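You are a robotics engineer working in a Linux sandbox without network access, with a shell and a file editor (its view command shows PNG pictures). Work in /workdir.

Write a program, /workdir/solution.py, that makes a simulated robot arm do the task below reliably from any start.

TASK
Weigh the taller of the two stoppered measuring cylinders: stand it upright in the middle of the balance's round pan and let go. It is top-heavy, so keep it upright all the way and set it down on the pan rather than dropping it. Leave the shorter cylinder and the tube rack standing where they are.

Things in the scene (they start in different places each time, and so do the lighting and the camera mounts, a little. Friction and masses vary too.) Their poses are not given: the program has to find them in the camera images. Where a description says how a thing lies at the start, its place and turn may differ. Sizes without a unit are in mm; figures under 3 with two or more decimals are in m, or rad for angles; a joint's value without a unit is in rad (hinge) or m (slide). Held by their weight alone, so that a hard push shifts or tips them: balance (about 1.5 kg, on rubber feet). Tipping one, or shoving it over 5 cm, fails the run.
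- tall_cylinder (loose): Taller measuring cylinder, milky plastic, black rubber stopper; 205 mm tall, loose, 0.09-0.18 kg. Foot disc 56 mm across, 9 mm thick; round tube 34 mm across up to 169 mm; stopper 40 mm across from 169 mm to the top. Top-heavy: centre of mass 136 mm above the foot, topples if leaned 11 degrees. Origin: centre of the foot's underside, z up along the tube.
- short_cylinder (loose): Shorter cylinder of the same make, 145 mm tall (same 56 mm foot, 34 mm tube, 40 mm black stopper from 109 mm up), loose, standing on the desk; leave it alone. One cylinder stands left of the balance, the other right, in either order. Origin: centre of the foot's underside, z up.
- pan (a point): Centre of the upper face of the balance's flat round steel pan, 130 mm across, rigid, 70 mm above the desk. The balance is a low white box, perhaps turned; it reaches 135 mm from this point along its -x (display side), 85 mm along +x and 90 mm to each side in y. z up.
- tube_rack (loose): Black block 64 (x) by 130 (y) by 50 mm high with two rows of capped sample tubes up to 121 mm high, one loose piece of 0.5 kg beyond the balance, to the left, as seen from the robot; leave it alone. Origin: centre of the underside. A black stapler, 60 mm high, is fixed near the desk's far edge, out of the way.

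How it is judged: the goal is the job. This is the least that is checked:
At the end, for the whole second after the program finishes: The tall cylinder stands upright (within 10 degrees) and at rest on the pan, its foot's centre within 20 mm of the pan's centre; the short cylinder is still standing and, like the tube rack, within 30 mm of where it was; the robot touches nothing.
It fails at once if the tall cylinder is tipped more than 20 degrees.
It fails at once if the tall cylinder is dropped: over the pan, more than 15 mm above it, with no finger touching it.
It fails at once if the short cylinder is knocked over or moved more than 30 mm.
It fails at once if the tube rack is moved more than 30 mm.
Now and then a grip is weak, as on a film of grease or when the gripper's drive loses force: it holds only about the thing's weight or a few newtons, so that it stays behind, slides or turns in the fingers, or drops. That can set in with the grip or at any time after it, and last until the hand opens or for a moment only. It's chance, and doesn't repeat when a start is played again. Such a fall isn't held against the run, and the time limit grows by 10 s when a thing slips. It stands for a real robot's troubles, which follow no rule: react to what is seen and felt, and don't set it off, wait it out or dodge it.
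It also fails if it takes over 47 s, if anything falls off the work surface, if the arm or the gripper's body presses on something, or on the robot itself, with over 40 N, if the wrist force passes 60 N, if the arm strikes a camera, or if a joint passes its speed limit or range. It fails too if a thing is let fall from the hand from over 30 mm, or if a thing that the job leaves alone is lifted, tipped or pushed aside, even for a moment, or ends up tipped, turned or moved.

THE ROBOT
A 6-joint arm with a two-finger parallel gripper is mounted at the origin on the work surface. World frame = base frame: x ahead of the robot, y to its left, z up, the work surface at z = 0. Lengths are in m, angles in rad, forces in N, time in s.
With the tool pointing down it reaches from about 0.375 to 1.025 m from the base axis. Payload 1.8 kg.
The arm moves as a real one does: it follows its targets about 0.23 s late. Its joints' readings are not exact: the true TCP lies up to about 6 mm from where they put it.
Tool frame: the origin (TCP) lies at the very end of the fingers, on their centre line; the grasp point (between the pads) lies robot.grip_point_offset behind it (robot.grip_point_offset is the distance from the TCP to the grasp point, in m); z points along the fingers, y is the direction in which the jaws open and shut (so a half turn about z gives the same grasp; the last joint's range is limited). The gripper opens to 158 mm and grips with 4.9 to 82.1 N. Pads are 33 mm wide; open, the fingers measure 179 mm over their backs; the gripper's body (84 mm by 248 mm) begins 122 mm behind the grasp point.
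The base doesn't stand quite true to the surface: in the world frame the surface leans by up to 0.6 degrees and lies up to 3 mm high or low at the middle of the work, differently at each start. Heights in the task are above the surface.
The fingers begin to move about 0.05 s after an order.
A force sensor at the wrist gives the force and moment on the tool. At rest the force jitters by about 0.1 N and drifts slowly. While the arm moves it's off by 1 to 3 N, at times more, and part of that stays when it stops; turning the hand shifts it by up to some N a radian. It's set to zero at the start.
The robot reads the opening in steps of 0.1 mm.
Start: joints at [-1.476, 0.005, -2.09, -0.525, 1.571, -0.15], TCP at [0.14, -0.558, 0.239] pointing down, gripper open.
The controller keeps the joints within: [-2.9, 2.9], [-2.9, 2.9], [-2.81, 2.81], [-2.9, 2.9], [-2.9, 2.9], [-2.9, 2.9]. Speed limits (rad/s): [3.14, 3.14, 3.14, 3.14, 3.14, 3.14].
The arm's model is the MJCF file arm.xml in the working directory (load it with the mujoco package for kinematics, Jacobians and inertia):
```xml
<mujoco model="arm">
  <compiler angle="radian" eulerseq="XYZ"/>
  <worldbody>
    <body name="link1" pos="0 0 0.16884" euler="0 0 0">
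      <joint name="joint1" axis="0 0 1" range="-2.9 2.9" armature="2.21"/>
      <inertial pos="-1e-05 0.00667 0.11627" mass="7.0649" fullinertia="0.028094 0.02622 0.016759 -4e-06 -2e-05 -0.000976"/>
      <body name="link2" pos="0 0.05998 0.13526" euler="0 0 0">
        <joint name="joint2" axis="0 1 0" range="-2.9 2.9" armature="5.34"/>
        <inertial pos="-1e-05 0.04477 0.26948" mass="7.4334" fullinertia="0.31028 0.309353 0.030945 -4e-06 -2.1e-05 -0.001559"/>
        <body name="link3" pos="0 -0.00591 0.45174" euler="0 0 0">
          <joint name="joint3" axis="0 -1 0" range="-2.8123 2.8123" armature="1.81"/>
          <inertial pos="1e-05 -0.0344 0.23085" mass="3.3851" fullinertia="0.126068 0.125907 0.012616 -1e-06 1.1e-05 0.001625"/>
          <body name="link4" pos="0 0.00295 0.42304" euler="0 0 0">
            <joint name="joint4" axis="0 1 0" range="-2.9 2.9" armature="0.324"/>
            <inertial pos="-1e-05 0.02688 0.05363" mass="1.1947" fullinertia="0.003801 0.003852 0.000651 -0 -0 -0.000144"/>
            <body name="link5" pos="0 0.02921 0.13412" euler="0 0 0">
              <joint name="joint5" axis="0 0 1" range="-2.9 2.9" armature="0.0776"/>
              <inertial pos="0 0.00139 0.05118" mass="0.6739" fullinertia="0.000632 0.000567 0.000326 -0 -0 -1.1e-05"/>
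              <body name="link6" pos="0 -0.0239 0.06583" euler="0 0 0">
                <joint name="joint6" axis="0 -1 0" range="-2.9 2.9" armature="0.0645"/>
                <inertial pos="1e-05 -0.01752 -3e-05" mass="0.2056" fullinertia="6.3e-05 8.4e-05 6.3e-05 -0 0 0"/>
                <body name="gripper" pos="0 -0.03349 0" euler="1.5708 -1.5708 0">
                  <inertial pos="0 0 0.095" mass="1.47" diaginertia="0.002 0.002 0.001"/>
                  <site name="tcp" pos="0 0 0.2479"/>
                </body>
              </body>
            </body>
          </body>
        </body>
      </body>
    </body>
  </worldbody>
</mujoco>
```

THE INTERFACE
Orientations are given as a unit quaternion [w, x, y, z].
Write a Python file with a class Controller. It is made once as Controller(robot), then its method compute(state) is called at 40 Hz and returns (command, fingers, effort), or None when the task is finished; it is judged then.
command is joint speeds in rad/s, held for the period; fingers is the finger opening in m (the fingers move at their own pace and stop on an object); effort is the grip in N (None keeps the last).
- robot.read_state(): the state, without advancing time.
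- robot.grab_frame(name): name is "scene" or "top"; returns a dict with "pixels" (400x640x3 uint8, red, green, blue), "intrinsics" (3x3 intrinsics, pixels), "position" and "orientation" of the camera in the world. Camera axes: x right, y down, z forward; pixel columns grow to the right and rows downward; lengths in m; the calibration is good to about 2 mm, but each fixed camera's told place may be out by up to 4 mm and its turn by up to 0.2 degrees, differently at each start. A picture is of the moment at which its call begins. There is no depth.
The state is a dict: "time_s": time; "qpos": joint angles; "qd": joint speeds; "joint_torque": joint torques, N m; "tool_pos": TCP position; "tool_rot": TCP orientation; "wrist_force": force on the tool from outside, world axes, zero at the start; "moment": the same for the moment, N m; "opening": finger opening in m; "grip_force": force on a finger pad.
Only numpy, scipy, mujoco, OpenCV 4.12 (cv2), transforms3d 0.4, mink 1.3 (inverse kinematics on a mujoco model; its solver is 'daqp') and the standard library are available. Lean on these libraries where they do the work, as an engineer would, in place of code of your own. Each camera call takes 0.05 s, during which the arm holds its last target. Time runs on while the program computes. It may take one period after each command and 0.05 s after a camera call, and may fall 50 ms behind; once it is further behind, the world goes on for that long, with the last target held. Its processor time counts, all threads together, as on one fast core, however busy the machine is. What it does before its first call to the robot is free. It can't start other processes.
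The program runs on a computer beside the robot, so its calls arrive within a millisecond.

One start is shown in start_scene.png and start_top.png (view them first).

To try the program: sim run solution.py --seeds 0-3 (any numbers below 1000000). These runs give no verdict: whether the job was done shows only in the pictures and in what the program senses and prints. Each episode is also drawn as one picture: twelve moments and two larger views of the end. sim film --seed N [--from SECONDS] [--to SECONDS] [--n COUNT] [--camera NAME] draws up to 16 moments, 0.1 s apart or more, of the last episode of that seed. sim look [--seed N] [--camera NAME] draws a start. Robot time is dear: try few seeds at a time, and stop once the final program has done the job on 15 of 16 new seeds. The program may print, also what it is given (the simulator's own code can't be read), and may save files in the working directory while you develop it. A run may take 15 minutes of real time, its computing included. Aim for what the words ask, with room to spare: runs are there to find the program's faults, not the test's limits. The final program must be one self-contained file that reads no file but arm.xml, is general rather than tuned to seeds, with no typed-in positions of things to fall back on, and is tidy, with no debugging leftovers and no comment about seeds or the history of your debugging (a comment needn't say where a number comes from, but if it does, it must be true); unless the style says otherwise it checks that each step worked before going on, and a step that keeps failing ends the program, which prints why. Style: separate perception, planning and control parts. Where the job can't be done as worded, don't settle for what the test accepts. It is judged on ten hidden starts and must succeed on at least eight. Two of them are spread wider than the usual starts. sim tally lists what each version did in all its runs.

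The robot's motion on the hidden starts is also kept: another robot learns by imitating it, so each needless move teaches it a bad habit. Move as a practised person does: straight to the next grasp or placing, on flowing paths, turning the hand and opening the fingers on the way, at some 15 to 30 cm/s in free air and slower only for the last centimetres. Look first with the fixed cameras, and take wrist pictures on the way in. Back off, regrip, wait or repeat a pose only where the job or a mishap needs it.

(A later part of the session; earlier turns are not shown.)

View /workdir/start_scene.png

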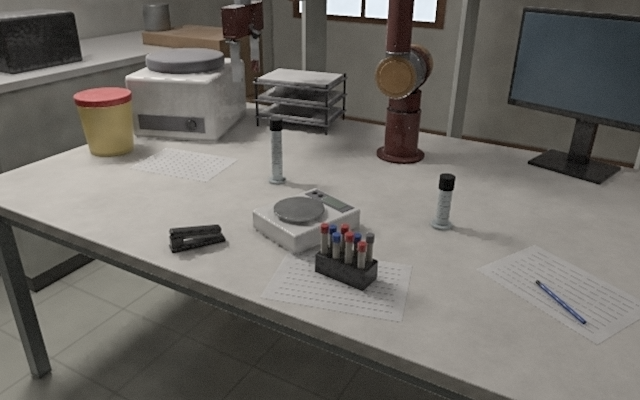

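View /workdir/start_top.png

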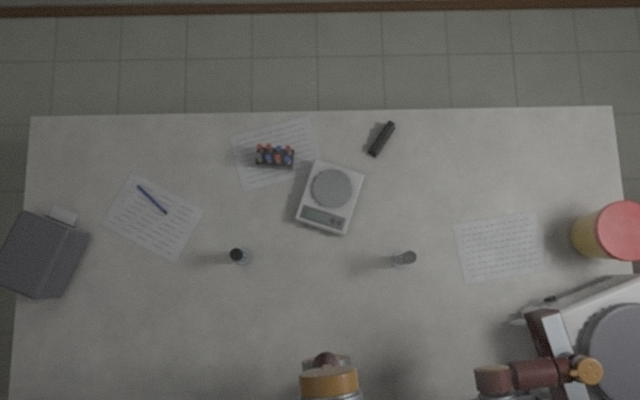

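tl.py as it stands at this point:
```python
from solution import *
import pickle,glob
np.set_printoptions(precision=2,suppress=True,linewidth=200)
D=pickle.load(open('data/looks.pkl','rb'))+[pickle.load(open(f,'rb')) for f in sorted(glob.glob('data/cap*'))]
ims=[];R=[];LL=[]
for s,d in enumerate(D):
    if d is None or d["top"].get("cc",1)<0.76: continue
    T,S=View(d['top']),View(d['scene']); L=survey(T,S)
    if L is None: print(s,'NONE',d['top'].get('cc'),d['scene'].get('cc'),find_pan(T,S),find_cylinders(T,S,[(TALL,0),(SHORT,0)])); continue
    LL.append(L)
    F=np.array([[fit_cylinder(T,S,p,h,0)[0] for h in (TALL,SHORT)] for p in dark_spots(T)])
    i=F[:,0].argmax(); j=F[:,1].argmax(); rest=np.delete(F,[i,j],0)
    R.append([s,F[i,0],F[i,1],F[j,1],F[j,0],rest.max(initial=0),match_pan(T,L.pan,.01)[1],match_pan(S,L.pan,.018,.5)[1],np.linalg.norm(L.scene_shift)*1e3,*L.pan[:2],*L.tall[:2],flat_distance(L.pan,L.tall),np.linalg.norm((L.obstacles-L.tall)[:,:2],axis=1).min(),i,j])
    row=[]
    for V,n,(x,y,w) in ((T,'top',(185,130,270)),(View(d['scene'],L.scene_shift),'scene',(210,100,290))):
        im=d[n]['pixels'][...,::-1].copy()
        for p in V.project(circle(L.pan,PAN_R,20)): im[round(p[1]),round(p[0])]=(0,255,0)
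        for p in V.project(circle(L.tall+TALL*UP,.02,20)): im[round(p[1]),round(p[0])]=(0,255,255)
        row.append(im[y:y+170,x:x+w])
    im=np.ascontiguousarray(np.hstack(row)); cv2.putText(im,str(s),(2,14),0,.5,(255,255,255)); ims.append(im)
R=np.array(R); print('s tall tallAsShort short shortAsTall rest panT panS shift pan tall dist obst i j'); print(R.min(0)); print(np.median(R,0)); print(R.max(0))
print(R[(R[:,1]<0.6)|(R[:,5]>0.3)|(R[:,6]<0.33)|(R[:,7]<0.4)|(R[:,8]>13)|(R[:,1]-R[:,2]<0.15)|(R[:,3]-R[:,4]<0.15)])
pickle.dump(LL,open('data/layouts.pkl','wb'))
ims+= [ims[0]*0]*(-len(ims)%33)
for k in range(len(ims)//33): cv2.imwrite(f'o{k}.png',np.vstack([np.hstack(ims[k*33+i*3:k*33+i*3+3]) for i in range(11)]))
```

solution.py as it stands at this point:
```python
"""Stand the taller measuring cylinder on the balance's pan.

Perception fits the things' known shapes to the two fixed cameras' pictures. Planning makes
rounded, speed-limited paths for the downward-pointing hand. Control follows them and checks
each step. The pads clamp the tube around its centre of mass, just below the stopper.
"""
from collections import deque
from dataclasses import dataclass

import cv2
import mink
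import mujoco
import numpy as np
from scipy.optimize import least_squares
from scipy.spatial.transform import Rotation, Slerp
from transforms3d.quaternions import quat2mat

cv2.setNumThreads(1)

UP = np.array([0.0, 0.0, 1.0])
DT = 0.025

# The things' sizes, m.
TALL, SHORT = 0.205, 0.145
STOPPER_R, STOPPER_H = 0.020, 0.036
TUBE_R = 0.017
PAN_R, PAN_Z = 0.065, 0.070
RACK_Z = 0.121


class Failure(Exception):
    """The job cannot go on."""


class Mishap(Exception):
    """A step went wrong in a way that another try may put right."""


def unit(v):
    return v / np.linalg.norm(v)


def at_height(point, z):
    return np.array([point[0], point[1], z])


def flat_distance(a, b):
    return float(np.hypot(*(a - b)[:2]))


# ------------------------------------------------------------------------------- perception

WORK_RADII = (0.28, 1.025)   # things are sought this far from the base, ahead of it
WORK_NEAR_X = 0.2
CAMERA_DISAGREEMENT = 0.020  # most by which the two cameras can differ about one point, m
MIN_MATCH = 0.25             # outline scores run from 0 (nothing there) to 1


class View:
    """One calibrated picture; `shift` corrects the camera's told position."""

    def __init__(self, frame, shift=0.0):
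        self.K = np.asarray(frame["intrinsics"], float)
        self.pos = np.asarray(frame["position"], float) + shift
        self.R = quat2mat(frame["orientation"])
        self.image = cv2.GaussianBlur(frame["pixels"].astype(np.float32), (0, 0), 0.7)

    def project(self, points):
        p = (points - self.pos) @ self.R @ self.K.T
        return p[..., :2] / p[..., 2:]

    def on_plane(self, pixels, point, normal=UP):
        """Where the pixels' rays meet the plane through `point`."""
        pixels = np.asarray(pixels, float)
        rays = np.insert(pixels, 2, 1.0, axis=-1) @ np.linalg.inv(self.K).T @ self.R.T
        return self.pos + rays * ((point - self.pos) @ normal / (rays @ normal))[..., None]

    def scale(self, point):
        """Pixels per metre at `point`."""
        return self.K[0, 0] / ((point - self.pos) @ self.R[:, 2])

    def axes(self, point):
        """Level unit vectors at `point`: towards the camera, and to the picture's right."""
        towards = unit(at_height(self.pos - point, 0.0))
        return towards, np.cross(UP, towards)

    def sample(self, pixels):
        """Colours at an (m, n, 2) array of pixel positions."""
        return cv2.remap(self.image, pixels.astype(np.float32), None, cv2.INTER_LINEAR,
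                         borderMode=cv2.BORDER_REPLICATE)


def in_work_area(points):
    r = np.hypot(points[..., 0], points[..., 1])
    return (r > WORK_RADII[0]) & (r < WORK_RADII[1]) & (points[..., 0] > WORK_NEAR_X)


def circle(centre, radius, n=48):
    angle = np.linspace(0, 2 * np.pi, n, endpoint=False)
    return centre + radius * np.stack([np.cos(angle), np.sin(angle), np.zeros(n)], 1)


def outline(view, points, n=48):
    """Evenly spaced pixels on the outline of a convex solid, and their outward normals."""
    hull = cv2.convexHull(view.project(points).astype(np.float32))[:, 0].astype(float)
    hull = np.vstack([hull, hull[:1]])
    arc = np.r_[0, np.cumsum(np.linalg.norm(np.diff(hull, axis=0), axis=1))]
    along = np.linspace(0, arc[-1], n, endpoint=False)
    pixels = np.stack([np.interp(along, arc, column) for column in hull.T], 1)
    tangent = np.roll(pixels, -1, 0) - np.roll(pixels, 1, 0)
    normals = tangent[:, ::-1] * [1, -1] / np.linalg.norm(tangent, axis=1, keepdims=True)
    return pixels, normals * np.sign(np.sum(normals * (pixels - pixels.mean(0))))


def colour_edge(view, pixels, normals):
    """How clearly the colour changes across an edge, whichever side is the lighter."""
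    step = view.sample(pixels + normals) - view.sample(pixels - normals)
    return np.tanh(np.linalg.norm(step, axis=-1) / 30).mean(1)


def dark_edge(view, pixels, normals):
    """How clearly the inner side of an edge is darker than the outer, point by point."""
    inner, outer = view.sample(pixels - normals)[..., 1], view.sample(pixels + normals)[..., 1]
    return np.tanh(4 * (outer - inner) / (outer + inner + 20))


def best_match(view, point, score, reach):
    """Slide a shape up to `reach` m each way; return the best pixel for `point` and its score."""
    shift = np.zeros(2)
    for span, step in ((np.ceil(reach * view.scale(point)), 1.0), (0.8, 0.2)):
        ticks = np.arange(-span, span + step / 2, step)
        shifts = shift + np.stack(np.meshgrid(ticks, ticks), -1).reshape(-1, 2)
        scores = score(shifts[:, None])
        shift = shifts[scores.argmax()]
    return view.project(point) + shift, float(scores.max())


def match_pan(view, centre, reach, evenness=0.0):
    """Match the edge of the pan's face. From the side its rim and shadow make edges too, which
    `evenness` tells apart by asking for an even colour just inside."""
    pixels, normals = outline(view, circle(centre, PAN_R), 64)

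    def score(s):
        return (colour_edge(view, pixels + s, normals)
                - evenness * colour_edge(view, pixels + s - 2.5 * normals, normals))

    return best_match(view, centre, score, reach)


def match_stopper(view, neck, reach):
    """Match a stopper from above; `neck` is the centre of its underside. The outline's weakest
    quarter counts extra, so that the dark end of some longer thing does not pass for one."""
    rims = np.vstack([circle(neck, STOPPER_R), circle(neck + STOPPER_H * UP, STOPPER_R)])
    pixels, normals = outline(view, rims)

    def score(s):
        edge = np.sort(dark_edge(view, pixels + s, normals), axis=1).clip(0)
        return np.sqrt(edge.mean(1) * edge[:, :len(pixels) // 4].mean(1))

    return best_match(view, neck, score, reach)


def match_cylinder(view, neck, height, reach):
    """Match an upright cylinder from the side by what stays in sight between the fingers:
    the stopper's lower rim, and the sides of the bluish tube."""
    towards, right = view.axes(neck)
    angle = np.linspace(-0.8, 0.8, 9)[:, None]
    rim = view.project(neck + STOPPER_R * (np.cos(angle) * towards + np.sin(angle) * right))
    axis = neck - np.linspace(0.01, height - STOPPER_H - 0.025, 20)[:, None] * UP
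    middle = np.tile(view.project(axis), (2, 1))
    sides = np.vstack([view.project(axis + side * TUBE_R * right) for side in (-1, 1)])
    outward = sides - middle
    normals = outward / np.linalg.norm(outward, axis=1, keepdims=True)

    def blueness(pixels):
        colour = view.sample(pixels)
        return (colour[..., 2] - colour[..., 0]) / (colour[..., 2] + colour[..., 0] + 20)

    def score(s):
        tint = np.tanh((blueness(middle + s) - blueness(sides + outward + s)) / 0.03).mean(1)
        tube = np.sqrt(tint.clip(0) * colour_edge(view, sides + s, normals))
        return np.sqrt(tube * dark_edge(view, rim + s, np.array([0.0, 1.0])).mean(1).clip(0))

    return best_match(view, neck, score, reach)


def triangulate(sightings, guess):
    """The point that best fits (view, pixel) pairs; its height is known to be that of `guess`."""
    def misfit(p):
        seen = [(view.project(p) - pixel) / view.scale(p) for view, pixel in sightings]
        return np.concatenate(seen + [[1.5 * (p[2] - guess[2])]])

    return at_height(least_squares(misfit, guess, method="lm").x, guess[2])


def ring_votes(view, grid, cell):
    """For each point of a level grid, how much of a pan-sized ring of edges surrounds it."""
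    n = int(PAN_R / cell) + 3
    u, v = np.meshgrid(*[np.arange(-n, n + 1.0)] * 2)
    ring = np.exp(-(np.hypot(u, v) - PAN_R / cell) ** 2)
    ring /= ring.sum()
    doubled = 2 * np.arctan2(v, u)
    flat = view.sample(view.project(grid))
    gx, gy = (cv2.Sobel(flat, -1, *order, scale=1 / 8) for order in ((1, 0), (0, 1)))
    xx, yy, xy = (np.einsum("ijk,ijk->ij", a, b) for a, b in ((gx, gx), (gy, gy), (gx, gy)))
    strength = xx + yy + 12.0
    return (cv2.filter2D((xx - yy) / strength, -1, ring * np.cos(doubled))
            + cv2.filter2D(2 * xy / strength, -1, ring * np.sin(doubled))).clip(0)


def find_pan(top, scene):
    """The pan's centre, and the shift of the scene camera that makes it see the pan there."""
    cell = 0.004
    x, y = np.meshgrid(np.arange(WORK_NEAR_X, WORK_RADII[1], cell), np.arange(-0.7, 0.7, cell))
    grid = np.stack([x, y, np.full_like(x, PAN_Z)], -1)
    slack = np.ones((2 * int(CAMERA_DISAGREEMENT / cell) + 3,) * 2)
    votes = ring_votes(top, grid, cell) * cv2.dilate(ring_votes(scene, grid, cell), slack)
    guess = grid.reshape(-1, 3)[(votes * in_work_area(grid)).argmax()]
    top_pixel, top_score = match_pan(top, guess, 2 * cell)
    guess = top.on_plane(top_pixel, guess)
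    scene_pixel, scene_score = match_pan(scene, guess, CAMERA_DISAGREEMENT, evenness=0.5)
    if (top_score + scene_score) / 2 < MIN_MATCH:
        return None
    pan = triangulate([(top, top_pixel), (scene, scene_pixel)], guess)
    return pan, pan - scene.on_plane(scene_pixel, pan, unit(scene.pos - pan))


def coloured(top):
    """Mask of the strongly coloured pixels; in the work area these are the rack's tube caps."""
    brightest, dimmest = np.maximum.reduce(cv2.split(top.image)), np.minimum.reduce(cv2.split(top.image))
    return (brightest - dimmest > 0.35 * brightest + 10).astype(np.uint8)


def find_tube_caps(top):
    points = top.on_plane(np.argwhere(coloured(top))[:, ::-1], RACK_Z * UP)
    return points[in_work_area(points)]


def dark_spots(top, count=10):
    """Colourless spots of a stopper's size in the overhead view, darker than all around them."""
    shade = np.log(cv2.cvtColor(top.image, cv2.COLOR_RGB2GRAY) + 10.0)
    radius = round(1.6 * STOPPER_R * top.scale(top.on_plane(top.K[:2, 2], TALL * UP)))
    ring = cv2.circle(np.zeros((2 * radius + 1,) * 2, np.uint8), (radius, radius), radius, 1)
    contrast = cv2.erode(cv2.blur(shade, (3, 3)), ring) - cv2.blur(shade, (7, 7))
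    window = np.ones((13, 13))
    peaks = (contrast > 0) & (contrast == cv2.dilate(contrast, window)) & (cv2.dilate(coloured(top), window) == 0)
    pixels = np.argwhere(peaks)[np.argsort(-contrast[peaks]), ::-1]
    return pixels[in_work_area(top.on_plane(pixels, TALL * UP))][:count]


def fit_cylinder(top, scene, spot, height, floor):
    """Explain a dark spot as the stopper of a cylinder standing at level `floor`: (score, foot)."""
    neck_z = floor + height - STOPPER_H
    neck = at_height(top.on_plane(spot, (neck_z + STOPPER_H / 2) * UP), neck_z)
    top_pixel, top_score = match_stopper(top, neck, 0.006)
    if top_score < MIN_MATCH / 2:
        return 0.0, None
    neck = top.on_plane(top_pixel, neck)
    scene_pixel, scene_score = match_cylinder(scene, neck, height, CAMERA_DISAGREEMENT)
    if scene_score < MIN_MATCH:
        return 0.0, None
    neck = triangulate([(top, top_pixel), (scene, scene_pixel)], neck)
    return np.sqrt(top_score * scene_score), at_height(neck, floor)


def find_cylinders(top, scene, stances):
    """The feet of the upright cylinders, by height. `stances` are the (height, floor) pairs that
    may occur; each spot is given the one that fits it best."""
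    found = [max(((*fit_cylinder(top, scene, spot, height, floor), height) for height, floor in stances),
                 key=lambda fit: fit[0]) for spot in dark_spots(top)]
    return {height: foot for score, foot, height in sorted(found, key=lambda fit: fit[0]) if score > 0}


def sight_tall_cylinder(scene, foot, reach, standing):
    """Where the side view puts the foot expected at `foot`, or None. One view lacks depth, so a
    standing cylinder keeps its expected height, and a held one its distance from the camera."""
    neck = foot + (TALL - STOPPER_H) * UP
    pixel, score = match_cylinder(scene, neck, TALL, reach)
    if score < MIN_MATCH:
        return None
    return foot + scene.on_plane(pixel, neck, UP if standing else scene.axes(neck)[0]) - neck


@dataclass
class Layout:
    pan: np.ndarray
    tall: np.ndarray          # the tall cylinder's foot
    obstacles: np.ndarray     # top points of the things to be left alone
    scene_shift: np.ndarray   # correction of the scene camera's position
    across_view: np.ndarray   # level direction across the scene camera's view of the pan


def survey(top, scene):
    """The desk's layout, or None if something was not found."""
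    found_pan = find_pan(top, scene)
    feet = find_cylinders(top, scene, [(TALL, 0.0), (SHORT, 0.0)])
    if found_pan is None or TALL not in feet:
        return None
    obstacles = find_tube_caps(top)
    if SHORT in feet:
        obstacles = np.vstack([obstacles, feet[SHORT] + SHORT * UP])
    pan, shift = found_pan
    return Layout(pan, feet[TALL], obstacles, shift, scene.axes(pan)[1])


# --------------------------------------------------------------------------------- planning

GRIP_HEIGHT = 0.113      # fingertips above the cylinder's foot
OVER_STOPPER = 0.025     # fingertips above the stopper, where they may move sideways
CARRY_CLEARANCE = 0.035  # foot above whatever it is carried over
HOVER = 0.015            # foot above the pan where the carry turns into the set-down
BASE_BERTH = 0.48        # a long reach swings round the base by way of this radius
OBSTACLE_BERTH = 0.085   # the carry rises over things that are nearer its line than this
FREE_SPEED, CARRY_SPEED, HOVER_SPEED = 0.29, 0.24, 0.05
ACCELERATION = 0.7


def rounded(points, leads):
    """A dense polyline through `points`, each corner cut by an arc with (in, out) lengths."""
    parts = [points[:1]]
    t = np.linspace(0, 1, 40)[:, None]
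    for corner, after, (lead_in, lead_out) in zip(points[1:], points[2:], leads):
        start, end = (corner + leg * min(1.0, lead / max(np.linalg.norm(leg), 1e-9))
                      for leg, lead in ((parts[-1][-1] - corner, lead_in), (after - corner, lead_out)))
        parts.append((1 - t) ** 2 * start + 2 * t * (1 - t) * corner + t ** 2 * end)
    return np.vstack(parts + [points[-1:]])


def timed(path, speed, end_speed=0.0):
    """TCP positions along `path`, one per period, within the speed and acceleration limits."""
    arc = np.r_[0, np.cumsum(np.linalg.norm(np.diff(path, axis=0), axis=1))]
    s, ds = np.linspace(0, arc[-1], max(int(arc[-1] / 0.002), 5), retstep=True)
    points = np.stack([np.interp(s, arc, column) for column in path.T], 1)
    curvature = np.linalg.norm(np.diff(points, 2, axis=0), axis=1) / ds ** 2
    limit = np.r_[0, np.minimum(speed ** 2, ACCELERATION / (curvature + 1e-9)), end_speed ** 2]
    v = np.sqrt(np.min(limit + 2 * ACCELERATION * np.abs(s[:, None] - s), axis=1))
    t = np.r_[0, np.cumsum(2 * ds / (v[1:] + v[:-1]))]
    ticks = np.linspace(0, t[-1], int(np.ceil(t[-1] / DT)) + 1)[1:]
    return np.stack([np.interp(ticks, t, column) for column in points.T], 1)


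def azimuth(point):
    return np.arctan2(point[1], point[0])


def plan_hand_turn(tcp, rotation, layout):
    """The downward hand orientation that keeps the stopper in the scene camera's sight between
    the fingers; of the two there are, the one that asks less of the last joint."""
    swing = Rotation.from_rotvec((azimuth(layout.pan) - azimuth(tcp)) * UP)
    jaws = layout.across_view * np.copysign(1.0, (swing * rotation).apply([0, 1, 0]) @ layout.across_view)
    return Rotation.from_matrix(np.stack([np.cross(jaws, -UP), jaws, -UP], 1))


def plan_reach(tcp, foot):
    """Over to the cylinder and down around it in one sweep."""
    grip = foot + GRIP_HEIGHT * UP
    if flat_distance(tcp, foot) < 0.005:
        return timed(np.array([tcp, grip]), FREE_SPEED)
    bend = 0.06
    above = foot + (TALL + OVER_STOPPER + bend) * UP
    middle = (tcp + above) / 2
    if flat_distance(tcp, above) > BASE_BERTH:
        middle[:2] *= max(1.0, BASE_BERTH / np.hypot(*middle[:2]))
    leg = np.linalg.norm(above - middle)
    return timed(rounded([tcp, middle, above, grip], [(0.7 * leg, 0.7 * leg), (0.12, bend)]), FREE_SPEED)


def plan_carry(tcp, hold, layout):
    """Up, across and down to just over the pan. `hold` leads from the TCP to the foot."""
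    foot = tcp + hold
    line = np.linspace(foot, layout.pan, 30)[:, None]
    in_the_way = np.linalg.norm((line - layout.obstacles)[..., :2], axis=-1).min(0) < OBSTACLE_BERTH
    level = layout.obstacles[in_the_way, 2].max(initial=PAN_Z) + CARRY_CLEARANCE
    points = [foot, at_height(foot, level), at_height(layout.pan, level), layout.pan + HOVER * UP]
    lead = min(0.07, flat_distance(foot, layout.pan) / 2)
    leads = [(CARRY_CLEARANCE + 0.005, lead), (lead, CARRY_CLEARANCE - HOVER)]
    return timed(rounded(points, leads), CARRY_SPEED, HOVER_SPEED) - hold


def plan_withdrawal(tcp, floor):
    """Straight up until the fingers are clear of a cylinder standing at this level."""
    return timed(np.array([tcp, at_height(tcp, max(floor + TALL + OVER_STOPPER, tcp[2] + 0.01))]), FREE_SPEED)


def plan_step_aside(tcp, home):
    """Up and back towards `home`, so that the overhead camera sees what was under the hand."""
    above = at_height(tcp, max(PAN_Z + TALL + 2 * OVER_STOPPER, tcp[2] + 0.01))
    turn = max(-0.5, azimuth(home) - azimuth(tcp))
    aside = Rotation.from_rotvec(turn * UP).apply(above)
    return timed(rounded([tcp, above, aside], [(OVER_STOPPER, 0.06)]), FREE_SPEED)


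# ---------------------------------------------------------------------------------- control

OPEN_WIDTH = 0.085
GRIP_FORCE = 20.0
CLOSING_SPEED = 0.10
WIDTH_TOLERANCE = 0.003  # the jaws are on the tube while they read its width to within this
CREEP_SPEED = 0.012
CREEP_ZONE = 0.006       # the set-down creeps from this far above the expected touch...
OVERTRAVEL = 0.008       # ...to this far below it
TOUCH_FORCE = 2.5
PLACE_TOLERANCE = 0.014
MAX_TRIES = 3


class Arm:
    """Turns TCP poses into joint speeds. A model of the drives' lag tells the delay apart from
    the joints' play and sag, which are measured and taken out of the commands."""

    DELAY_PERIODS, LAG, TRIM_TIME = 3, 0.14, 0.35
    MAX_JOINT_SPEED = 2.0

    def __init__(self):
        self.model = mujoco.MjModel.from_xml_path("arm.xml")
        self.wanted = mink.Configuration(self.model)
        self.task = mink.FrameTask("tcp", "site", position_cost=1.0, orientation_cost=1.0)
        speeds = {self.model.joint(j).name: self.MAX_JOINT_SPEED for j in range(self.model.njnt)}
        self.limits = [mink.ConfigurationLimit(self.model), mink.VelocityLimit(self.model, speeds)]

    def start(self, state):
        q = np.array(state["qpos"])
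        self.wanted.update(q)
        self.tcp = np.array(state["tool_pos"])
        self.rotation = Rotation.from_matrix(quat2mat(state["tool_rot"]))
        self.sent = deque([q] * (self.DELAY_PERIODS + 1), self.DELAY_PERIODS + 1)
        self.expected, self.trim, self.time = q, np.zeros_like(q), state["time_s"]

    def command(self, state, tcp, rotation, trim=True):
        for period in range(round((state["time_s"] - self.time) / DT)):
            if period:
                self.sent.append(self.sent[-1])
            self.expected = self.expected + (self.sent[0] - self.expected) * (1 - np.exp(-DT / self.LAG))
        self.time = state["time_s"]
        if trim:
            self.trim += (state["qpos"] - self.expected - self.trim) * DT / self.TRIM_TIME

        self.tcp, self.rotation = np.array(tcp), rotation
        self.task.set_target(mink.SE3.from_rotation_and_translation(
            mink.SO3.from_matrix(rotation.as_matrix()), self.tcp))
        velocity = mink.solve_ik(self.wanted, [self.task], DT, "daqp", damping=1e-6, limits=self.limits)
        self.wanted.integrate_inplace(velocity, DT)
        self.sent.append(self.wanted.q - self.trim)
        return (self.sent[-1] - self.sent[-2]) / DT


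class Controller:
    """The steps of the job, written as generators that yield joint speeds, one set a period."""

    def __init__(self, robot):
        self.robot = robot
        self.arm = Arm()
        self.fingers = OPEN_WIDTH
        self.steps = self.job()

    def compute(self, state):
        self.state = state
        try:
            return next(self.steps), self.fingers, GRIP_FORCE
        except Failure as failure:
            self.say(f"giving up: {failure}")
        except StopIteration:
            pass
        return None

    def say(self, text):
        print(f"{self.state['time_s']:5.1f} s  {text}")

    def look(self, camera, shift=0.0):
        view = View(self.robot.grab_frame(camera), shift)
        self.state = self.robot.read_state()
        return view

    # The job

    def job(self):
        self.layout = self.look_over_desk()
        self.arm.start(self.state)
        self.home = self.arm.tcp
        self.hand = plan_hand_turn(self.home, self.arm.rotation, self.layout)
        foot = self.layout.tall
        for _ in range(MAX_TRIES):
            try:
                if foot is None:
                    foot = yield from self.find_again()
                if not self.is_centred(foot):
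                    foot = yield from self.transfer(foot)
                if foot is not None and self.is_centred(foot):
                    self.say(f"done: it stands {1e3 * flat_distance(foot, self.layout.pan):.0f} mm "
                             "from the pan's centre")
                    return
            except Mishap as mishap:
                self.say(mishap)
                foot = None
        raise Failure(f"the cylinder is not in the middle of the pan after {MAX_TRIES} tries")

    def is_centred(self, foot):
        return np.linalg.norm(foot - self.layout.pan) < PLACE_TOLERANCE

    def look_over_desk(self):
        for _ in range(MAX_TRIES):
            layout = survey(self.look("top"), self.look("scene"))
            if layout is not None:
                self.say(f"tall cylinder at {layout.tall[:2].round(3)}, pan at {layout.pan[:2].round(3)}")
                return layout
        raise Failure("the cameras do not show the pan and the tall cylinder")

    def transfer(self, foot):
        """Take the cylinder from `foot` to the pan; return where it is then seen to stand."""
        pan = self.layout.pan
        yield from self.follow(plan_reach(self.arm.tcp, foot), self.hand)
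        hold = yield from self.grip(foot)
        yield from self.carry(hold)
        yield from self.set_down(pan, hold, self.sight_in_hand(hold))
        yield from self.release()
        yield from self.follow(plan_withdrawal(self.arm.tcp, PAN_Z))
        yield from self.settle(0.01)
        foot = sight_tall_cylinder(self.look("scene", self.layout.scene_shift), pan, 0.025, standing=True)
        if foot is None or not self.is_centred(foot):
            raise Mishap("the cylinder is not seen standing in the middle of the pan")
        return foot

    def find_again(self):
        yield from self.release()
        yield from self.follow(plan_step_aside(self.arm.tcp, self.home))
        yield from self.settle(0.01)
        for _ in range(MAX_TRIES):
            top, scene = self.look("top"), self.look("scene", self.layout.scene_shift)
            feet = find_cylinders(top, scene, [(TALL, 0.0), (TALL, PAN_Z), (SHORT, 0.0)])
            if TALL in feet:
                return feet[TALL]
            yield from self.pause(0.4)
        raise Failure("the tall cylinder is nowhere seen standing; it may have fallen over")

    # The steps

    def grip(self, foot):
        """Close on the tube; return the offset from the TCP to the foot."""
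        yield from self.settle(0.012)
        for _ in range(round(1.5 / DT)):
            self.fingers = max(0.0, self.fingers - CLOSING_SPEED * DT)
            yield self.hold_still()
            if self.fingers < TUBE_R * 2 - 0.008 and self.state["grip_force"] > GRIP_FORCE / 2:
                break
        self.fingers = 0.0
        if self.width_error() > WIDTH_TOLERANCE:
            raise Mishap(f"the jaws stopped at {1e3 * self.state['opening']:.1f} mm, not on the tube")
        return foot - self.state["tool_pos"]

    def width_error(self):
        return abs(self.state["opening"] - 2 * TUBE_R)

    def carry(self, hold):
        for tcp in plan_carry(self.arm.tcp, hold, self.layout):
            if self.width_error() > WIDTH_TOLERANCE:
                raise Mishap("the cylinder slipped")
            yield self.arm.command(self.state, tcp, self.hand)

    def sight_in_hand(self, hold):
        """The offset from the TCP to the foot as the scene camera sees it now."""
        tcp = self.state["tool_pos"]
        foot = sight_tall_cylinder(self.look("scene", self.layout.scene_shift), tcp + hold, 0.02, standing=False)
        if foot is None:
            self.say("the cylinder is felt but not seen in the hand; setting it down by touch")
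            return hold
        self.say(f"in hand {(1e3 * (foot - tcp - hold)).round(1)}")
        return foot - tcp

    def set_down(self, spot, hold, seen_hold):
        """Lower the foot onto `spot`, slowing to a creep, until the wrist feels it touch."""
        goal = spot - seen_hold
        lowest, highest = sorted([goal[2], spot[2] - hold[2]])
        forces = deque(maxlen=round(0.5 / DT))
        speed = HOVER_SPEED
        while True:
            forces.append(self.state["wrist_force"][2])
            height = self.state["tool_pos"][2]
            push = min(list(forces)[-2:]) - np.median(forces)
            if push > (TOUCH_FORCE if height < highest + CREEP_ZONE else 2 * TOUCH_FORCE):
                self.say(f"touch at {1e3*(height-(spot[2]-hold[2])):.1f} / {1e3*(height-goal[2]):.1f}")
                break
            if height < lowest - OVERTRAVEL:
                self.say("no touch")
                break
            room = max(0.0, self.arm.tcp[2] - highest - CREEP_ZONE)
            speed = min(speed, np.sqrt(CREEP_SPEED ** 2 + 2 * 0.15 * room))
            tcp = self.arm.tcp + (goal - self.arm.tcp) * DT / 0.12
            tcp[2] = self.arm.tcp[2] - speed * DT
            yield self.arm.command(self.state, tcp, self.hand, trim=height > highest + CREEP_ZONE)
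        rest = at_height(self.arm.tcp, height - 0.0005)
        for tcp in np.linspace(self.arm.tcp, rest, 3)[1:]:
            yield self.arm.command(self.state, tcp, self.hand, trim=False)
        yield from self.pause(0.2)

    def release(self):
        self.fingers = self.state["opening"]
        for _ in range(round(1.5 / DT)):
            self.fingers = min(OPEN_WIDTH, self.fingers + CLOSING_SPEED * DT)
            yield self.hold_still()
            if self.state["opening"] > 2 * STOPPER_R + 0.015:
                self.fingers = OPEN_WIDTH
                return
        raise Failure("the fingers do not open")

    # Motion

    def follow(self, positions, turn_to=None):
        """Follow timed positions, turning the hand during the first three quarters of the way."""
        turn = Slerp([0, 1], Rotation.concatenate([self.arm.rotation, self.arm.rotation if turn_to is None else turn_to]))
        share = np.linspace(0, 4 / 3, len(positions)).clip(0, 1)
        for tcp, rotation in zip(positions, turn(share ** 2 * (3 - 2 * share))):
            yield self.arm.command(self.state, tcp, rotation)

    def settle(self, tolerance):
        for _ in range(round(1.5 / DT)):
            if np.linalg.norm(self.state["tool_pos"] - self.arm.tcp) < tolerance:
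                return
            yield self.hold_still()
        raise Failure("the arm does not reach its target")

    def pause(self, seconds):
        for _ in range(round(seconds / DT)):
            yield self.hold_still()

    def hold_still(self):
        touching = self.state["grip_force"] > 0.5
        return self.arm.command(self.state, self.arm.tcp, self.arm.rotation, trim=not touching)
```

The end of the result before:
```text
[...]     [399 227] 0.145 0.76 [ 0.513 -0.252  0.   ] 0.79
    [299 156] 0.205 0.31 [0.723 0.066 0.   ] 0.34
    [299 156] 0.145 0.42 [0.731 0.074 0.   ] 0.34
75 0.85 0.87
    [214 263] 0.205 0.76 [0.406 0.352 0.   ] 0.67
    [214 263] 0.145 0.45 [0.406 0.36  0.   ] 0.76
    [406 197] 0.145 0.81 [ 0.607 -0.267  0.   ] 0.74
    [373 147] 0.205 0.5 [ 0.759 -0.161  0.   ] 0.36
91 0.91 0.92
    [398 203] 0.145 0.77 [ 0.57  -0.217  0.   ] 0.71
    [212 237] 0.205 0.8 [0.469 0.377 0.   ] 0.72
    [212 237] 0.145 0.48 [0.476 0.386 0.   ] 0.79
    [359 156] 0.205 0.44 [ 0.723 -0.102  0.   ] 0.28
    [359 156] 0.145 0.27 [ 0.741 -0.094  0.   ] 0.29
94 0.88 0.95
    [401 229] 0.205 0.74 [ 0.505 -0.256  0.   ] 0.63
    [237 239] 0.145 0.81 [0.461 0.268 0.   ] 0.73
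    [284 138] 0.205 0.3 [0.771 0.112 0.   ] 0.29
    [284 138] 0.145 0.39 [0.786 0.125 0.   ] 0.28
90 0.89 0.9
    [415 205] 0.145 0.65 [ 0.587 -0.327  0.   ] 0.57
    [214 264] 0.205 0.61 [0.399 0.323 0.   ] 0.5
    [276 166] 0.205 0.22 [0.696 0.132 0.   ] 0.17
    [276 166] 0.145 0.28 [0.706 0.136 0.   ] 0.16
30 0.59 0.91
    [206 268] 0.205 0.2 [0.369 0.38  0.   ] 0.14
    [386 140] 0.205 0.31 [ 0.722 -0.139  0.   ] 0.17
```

```bash
cd /workdir; python - <<'E'
s=open('solution.py').read()
s=s.replace('''    """Colourless spots of a stopper's size in the overhead view, darker than all around them."""''','''    """Colourless spots of a stopper's size in the overhead view that are darker than all around
    them, as rows of (column, row, distinctness)."""''')
s=s.replace('''    pixels = np.argwhere(peaks)[np.argsort(-contrast[peaks]), ::-1]
    return pixels[in_work_area(top.on_plane(pixels, TALL * UP))][:count]
''','''    spots = np.c_[np.argwhere(peaks)[:, ::-1], np.tanh(contrast[peaks] / 0.2)][np.argsort(-contrast[peaks])]
    return spots[in_work_area(top.on_plane(spots[:, :2], TALL * UP))][:count]
''')
s=s.replace("top.on_plane(spot, (neck_z","top.on_plane(spot[:2], (neck_z").replace("return np.sqrt(top_score * scene_score), at","return np.sqrt(spot[2] * top_score * scene_score), at")
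open('solution.py','w').write(s)
E
python tl.py
cat > tpath.py <<'E'
from solution import *
import pickle
np.set_printoptions(precision=3,suppress=True,linewidth=200)
LL=pickle.load(open('data/layouts.pkl','rb'))
m=mujoco.MjModel.from_xml_path('arm.xml'); d=mujoco.MjData(m)
def fk(q):
    d.qpos[:]=q; mujoco.mj_kinematics(m,d); return d.site_xpos[0].copy(),d.site_xmat[0].reshape(3,3).copy()
from transforms3d.quaternions import mat2quat
rng=np.random.default_rng(0)
for k in range(40):
    pan=np.array([rng.uniform(.38,.72),rng.uniform(-.17,.17),.07]); 
    while True:
        t=np.array([rng.uniform(.3,.75),rng.uniform(-.48,.48),0])
        if abs(t[1]-pan[1])>0.135 and np.hypot(*t[:2])>0.38: break
    LL.append(Layout(pan,t,np.zeros((0,3)),0,LL[0].across_view))
R=[]
for L in LL[::3]+LL[-40:]:
    c=Controller(None); q=np.array([-1.476,0.005,-2.09,-0.525,1.571,-0.15]); tg=q.copy(); hist=[q.copy()]*4; T=0
    def st():
        p,Rm=fk(q); return dict(qpos=q.copy(),tool_pos=p,tool_rot=mat2quat(Rm),time_s=T,opening=0.034,grip_force=0)
    c.state=st(); c.arm.start(c.state); c.layout=L; c.hand=plan_hand_turn(c.arm.tcp,c.arm.rotation,L)
    def run(g):
        global q,tg,T
        out=[]
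        for v in g:
            tg=tg+v*DT; hist.append(tg); q=q+(hist[-4]-q)*(1-np.exp(-DT/.14)); T+=DT; c.state=st(); out.append(np.r_[c.state['tool_pos'],np.degrees(np.arccos(-fk(q)[1][2,2].clip(-1,1))),q,abs(v).max()])
        return np.array(out)
    a=run(c.follow(plan_reach(c.arm.tcp,L.tall),c.hand)); run(c.pause(.8)); hold=L.tall-c.state['tool_pos']
    b=run(c.carry(hold)); f=b[:,:3]+hold
    da=np.hypot(*(a[:,:2]-L.tall[:2]).T); df=np.hypot(*(f[:,:2]-L.tall[:2]).T); dp=np.hypot(*(f[:,:2]-L.pan[:2]).T)
    R.append([len(a)*DT,len(b)*DT,da[a[:,2]<0.212].max()*1e3,np.hypot(a[:,0],a[:,1]).min(),f[df>0.005,2].min(),f[(dp<0.093),2].min(),dp[-1]*1e3,f[-1,2],b[:,3].max(),np.abs(np.r_[a,b][:,6]).max(),np.abs(np.r_[a,b][:,9]).max(),np.r_[a,b][:,10].max()])
R=np.array(R); print('treach tcarry lat@top minr z@5mm z@pan endlat endz tilt q3 q6 v'); print(R.min(0)); print(R.max(0))
E
python tpath.py
```

```text
s tall tallAsShort short shortAsTall rest panT panS shift pan tall dist obst i j
[ 0.    0.49  0.    0.53  0.    0.    0.34  0.39  0.48  0.42 -0.12  0.34 -0.41  0.17  0.11  0.    0.  ]
[58.    0.72  0.4   0.74  0.    0.    0.53  0.64  3.01  0.53  0.    0.53 -0.17  0.29  0.47  1.    0.  ]
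[111.     0.83   0.55   0.86   0.6    0.47   0.82   0.94  13.32   0.68   0.14   0.68   0.39   0.49   0.69   2.     2.  ]
[[  6.     0.57   0.35   0.73   0.     0.     0.35   0.74   3.76   0.42  -0.07   0.55   0.16   0.27   0.4    1.     0.  ]
 [ 10.     0.59   0.36   0.69   0.     0.22   0.66   0.62   1.26   0.52  -0.06   0.55   0.19   0.25   0.51   1.     0.  ]
 [ 20.     0.49   0.3    0.78   0.     0.21   0.5    0.83   2.6    0.46  -0.01   0.47  -0.21   0.2    0.5    2.     0.  ]
 [ 24.     0.72   0.     0.82   0.     0.12   0.5    0.48  13.32   0.56   0.01   0.6   -0.21   0.23   0.47   1.     0.  ]
 [ 35.     0.57   0.38   0.69   0.     0.     0.4    0.84   2.89   0.49   0.09   0.41  -0.21   0.31   0.51   1.     0.  ]
 [ 62.     0.83   0.52   0.8    0.     0.31   0.51   0.79   3.97   0.44   0.08   0.57  -0.22   0.32   0.32   0.     1.  ]
 [ 75.     0.76   0.45   0.81   0.     0.47   0.49   0.64   1.2    0.44  -0.11   0.41   0.35   0.47   0.65   0.     1.  ]
 [ 81.     0.58   0.37   0.66   0.     0.     0.47   0.86   4.17   0.6   -0.02   0.45  -0.22   0.25   0.51   1.     0.  ]
 [ 89.     0.63   0.5    0.64   0.     0.     0.56   0.39  12.49   0.49   0.04   0.53  -0.34   0.38   0.5    0.     1.  ]
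 [ 90.     0.58   0.     0.65   0.     0.16   0.45   0.81   2.88   0.42   0.07   0.4    0.32   0.26   0.68   2.     0.  ]
 [104.     0.56   0.35   0.72   0.     0.     0.34   0.74   2.94   0.43  -0.06   0.55   0.16   0.25   0.4    1.     0.  ]
 [108.     0.69   0.55   0.72   0.     0.     0.55   0.54   4.35   0.5    0.02   0.54  -0.21   0.23   0.54   1.     0.  ]
 [110.     0.5    0.31   0.8    0.     0.14   0.49   0.84   4.27   0.45  -0.02   0.47  -0.21   0.2    0.5    2.     0.  ]]
treach tcarry lat@top minr z@5mm z@pan endlat endz tilt q3 q6 v
[ 1.925  1.375  1.638  0.367  0.073  0.097 18.314  0.097  0.     2.09   0.306  0.636]
[ 5.15   3.425  2.823  0.575  0.077  0.098 19.833  0.098  0.     2.535  1.582  1.551]
```

```bash
cd /workdir; python - <<'E'
s=open('solution.py').read()
s=s.replace('''    """A step went wrong in a way that another try may put right."""
''','''    """A step went wrong in a way that another try may put right. `foot` is where the cylinder
    now stands, if that is known."""

    def __init__(self, text, foot=None):
        super().__init__(text)
        self.foot = foot
''')
a=s.index('def sight_tall'); b=s.index('@dataclass')
s=s[:a]+'''def sight_tall_cylinder(scene, foot, reach):
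    """Where the side view puts the foot expected at `foot`, or None if it is not seen upright
    near there. One view lacks depth, so the distance from the camera stays as expected."""
    neck = foot + (TALL - STOPPER_H) * UP
    pixel, score = match_cylinder(scene, neck, TALL, reach)
    if score < CLEAR_MATCH:
        return None
    return foot + scene.on_plane(pixel, neck, scene.axes(neck)[0]) - neck


'''+s[b:]
s=s.replace('''MIN_MATCH = 0.25             # outline scores run from 0 (nothing there) to 1
''','''MIN_MATCH, CLEAR_MATCH = 0.25, 0.45  # match scores run from 0 (nothing there) to 1
''')
s=s.replace('''    s, ds = np.linspace(0, arc[-1]''','''    if arc[-1] < 0.001:
        return path[-1:]
    s, ds = np.linspace(0, arc[-1]''')
s=s.replace('''    if flat_distance(tcp, foot) < 0.005:
''','''    if flat_distance(tcp, foot) < STOPPER_R:
''')
a=s.index('OPEN_WIDTH = 0.085'); b=s.index('class Arm')
s=s[:a]+'''OPEN_WIDTH = 0.085
GRIP_FORCE = 20.0
FINGER_SPEED = 0.10
WIDTH_TOLERANCE = 0.003  # the jaws are on the tube while they read its width to within this
CREEP_SPEED = 0.012
CREEP_BRAKING = 0.15
CREEP_ZONE = 0.005       # the set-down creeps from this far above the expected touch...
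OVERTRAVEL = 0.008       # ...to at most this far below it
TOUCH_FORCE = 2.5
PLACE_TOLERANCE = 0.012
MAX_TRIES = 4


'''+s[b:]
a=s.index('    # The job'); b=s.index('    # Motion')
s=s[:a]+'''    # The job

    def job(self):
        self.layout = self.look_over_desk()
        self.arm.start(self.state)
        self.home = self.arm.tcp
        self.hand = plan_hand_turn(self.home, self.arm.rotation, self.layout)
        foot = self.layout.tall
        for _ in range(MAX_TRIES):
            try:
                yield from self.transfer(foot)
                foot = yield from self.withdraw_and_check()
            except Mishap as mishap:
                self.say(mishap)
                foot = mishap.foot if mishap.foot is not None else (yield from self.find_again())
            if self.is_centred(foot):
                self.say(f"done: it is seen standing on the pan, "
                         f"{1e3 * flat_distance(foot, self.layout.pan):.0f} mm off centre")
                return
        raise Failure(f"the cylinder is not in the middle of the pan after {MAX_TRIES} tries")

    def is_centred(self, foot):
        return np.linalg.norm(foot - self.layout.pan) < PLACE_TOLERANCE

    def look_over_desk(self):
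        for _ in range(MAX_TRIES):
            layout = survey(self.look("top"), self.look("scene"))
            if layout is not None:
                self.say(f"tall cylinder at {layout.tall[:2].round(3)}, pan at {layout.pan[:2].round(3)}")
                return layout
        raise Failure("the cameras do not show the pan and the tall cylinder")

    def transfer(self, foot):
        """Take the cylinder from `foot` to the pan and let go."""
        yield from self.follow(plan_reach(self.arm.tcp, foot), self.hand)
        hold = yield from self.grip(foot)
        hold = yield from self.carry(foot, hold)
        yield from self.set_down(self.layout.pan, hold, self.sight_in_hand(hold))
        yield from self.release()

    def withdraw_and_check(self):
        yield from self.follow(plan_withdrawal(self.arm.tcp, PAN_Z))
        yield from self.settle(0.01)
        foot = sight_tall_cylinder(self.look("scene", self.layout.scene_shift), self.layout.pan, 0.025)
        if foot is None or not self.is_centred(foot):
            raise Mishap("the cylinder is not seen standing in the middle of the pan")
        return foot

    def find_again(self):
        yield from self.release()
        yield from self.follow(plan_step_aside(self.arm.tcp, self.home))
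        yield from self.settle(0.01)
        for _ in range(MAX_TRIES):
            top, scene = self.look("top"), self.look("scene", self.layout.scene_shift)
            foot = find_cylinders(top, scene, [(TALL, 0.0), (TALL, PAN_Z), (SHORT, 0.0)]).get(TALL)
            if foot is not None and sight_tall_cylinder(scene, foot, 0.01) is not None:
                self.say(f"tall cylinder at {foot.round(3)}")
                return foot
            yield from self.pause(0.4)
        raise Failure("the tall cylinder is nowhere seen standing; it may have fallen over")

    # The steps

    def grip(self, foot):
        """Close on the tube; return the hold: the offset from the TCP to the foot."""
        yield from self.settle(0.012)
        for self.fingers in np.arange(self.state["opening"], 0.0, -FINGER_SPEED * DT):
            yield self.hold_still()
            if self.fingers < 2 * TUBE_R - 0.01 and self.grip_is_firm():
                break
        self.fingers = 0.0
        if abs(self.state["opening"] - 2 * TUBE_R) > WIDTH_TOLERANCE:
            raise Mishap(f"the jaws stopped at {1e3 * self.state['opening']:.1f} mm, not on the tube")
        if not self.grip_is_firm():
            yield from self.release()
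            raise Mishap("the grip is weak; gripping again", foot)
        return foot - self.state["tool_pos"]

    def grip_is_firm(self):
        return self.state["grip_force"] > GRIP_FORCE / 2

    def check_still_held(self):
        if self.state["opening"] < TUBE_R:
            self.arm.tcp = np.array(self.state["tool_pos"])
            raise Mishap("the cylinder has slipped out of the fingers")

    def carry(self, origin, hold):
        """Carry the cylinder to just over the pan; return the hold it arrives in."""
        for tcp in plan_carry(self.arm.tcp, hold, self.layout):
            self.check_still_held()
            if self.state["opening"] > 2 * TUBE_R + WIDTH_TOLERANCE:
                return (yield from self.catch_slide(origin, hold))
            yield self.arm.command(self.state, tcp, self.hand)
        return hold

    def catch_slide(self, origin, hold):
        """The stopper has slid down between the pads. Put the cylinder back if it has hardly left
        its place; otherwise carry on, higher by as much as it now hangs lower."""
        self.say("the cylinder is sliding down in the fingers")
        yield from self.settle(0.015)
        slid_hold = self.sight_in_hand(hold - STOPPER_H * UP, reach=0.05)
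        if flat_distance(self.arm.tcp + hold, origin) < STOPPER_R:
            yield from self.set_down(origin, hold, slid_hold)
            yield from self.release()
            raise Mishap("it is back in its place; gripping again", origin)
        for tcp in plan_carry(self.arm.tcp, slid_hold, self.layout):
            self.check_still_held()
            yield self.arm.command(self.state, tcp, self.hand)
        return slid_hold

    def sight_in_hand(self, hold, reach=0.025):
        """The hold as the scene camera sees it now."""
        tcp = self.state["tool_pos"]
        foot = sight_tall_cylinder(self.look("scene", self.layout.scene_shift), tcp + hold, reach)
        if foot is None:
            self.say("the cylinder is felt but not seen in the hand; going by touch")
            return hold
        return foot - tcp

    def set_down(self, spot, hold, seen_hold):
        """Lower the foot onto `spot`, slowing to a creep, until the wrist feels it touch. A weak
        grip passes on no touch, so the hand also stops once the foot must be down."""
        goal = spot - seen_hold
        lowest, highest = sorted([goal[2], spot[2] - hold[2]])
        forces = deque(maxlen=round(0.6 / DT))
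        while True:
            self.check_still_held()
            forces.append(self.state["wrist_force"][2])
            push = min(list(forces)[-2:]) - np.median(forces)
            height = self.state["tool_pos"][2]
            near = height < highest + CREEP_ZONE
            if push > (TOUCH_FORCE if near else 2 * TOUCH_FORCE):
                break
            if height < lowest - OVERTRAVEL:
                self.say("no touch felt at the full depth; the grip may be weak")
                break
            room = max(0.0, self.arm.tcp[2] - highest - CREEP_ZONE)
            speed = min(HOVER_SPEED, np.sqrt(CREEP_SPEED ** 2 + 2 * CREEP_BRAKING * room))
            tcp = at_height(self.arm.tcp + (goal - self.arm.tcp) * DT / 0.12, self.arm.tcp[2] - speed * DT)
            yield self.arm.command(self.state, tcp, self.hand, trim=not near)
        # The target runs ahead of the hand: bring it back, so that the foot is not pressed down.
        yield self.arm.command(self.state, at_height(self.arm.tcp, height), self.hand, trim=False)
        yield from self.pause(0.2)

    def release(self):
        """Open the fingers gently, until the stopper can pass between them."""
        self.fingers = self.state["opening"]
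        for _ in range(round(1.5 / DT)):
            self.fingers = min(OPEN_WIDTH, self.fingers + FINGER_SPEED * DT)
            yield self.hold_still()
            if self.state["opening"] > 2 * STOPPER_R + 0.015:
                self.fingers = OPEN_WIDTH
                return
        raise Failure("the fingers do not open")

'''+s[b:]
open('solution.py','w').write(s)
E
cat > wrap.py <<'E'

import pickle, os
_C=Controller
class Controller(_C):
    def __init__(s,r):
        super().__init__(r); s.log=[]; s.frames=[]; s.phase=''
    def look(s,cam,shift=0.0):
        st=s.robot.read_state(); f=s.robot.grab_frame(cam); s.frames.append((cam,st,f,shift)); s.state=s.robot.read_state(); return View(f,shift)
    def sight_in_hand(s,hold,reach=0.025):
        h=super().sight_in_hand(hold,reach); s.say(f'  [seen-hold {(1e3*(h-hold)).round(1)}]'); return h
    def set_down(s,spot,hold,seen):
        yield from super().set_down(spot,hold,seen)
        z=s.state['tool_pos']; s.say(f'  [down: kin {(1e3*(z+hold-spot)).round(1)} vis {(1e3*(z+seen-spot)).round(1)}]')
    def job(s):
        yield from super().job()
        if MEASURE:
            f=yield from s.find_again(); s.say(f'  [two-camera offset {(1e3*(f-s.layout.pan)).round(1)}]')
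    def compute(s,st):
        out=super().compute(st)
        if out is None:
            k=len([f for f in os.listdir('data') if f.startswith('run')]); pickle.dump((s.log,s.frames),open(f'data/run{k:02d}.pkl','wb')); print('log',k); return None
        g=s.steps; names=[]
        while g is not None: names.append(g.gi_code.co_name); g=g.gi_yieldfrom
        out=tamper(s,st,out,names)
        s.log.append(dict(st,cmd=out[0],f=out[1],p=s.arm.tcp.copy(),ph='/'.join(names[2:])))
        return out
def tamper(s,st,out,names): return out
MEASURE=True
E
cat > vl.py <<'E'
import pickle,sys,numpy as np
np.set_printoptions(precision=3,suppress=True,linewidth=220)
log,fr=pickle.load(open(f'data/run{int(sys.argv[1]):02d}.pkl','rb')); a,b,n=map(float,sys.argv[2:5])
for i,l in enumerate(log):
    if a<=l['time_s']<=b and i%n==0 and i: print(round(l['time_s'],2),l['tool_pos'],((l['tool_pos']-l['p'])*1e3).round(1),'v',round(np.linalg.norm(l['tool_pos']-log[i-1]['tool_pos'])/(l['time_s']-log[i-1]['time_s']),3),l['wrist_force'].round(1),round(l['opening']*1e3,1),round(l['grip_force'],1),l['ph'])
E
cat solution.py wrap.py > dev.py; sim run dev.py --seeds 4-6
```

```text
seed 4: ran (12.47 s, 0.05 s of it while the program computed)
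  peaks (forces smoothed over 0.04 s; joint_speed as a share of its limit): {'wrist_N': 7.1, 'joint_speed': 0.21}
  printed:
      0.1 s  tall cylinder at [0.588 0.275], pan at [ 0.506 -0.027]
      7.4 s    [seen-hold [ 3.3 -6.4  1.1]]
      8.3 s    [down: kin [-1.4  5.2  1.4] vis [ 1.9 -1.2  2.5]]
      9.6 s  done: it is seen standing on the pan, 1 mm off centre
     11.2 s  tall cylinder at [ 0.506 -0.028  0.07 ]
     11.2 s    [two-camera offset [-0.4 -0.5 -0. ]]
    log 1
seed 5: ran (10.47 s, 0.05 s of it while the program computed)
  peaks (forces smoothed over 0.04 s; joint_speed as a share of its limit): {'wrist_N': 8.47, 'joint_speed': 0.3}
  printed:
      0.1 s  tall cylinder at [ 0.402 -0.193], pan at [0.464 0.061]
      5.5 s    [seen-hold [ 2.5 -5.7  0.7]]
      6.5 s    [down: kin [-0.1 10.1  2.2] vis [2.4 4.5 2.9]]
      7.7 s  done: it is seen standing on the pan, 3 mm off centre
      9.2 s  tall cylinder at [0.466 0.067 0.07 ]
      9.2 s    [two-camera offset [ 2.3  5.7 -0. ]]
    log 0
seed 6: ran (11.51 s, 0.06 s of it while the program computed)
  peaks (forces smoothed over 0.04 s; joint_speed as a share of its limit): {'wrist_N': 7.08, 'joint_speed': 0.23}
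  printed:
      0.1 s  tall cylinder at [0.546 0.165], pan at [ 0.42  -0.067]
      6.8 s    [seen-hold [  5.4 -10.7   5.9]]
      7.5 s    [down: kin [-3.5  8.4  4.9] vis [ 1.8 -2.2 10.9]]
      8.8 s  done: it is seen standing on the pan, 1 mm off centre
     10.2 s  tall cylinder at [ 0.416 -0.068  0.07 ]
     10.2 s    [two-camera offset [-3.8 -1.6 -0. ]]
    log 2
seed 4 drawn, picture: /workdir/pics/film_16_4.png
seed 5 drawn, picture: /workdir/pics/film_16_5.png
seed 6 drawn, picture: /workdir/pics/film_16_6.png
3 run
```

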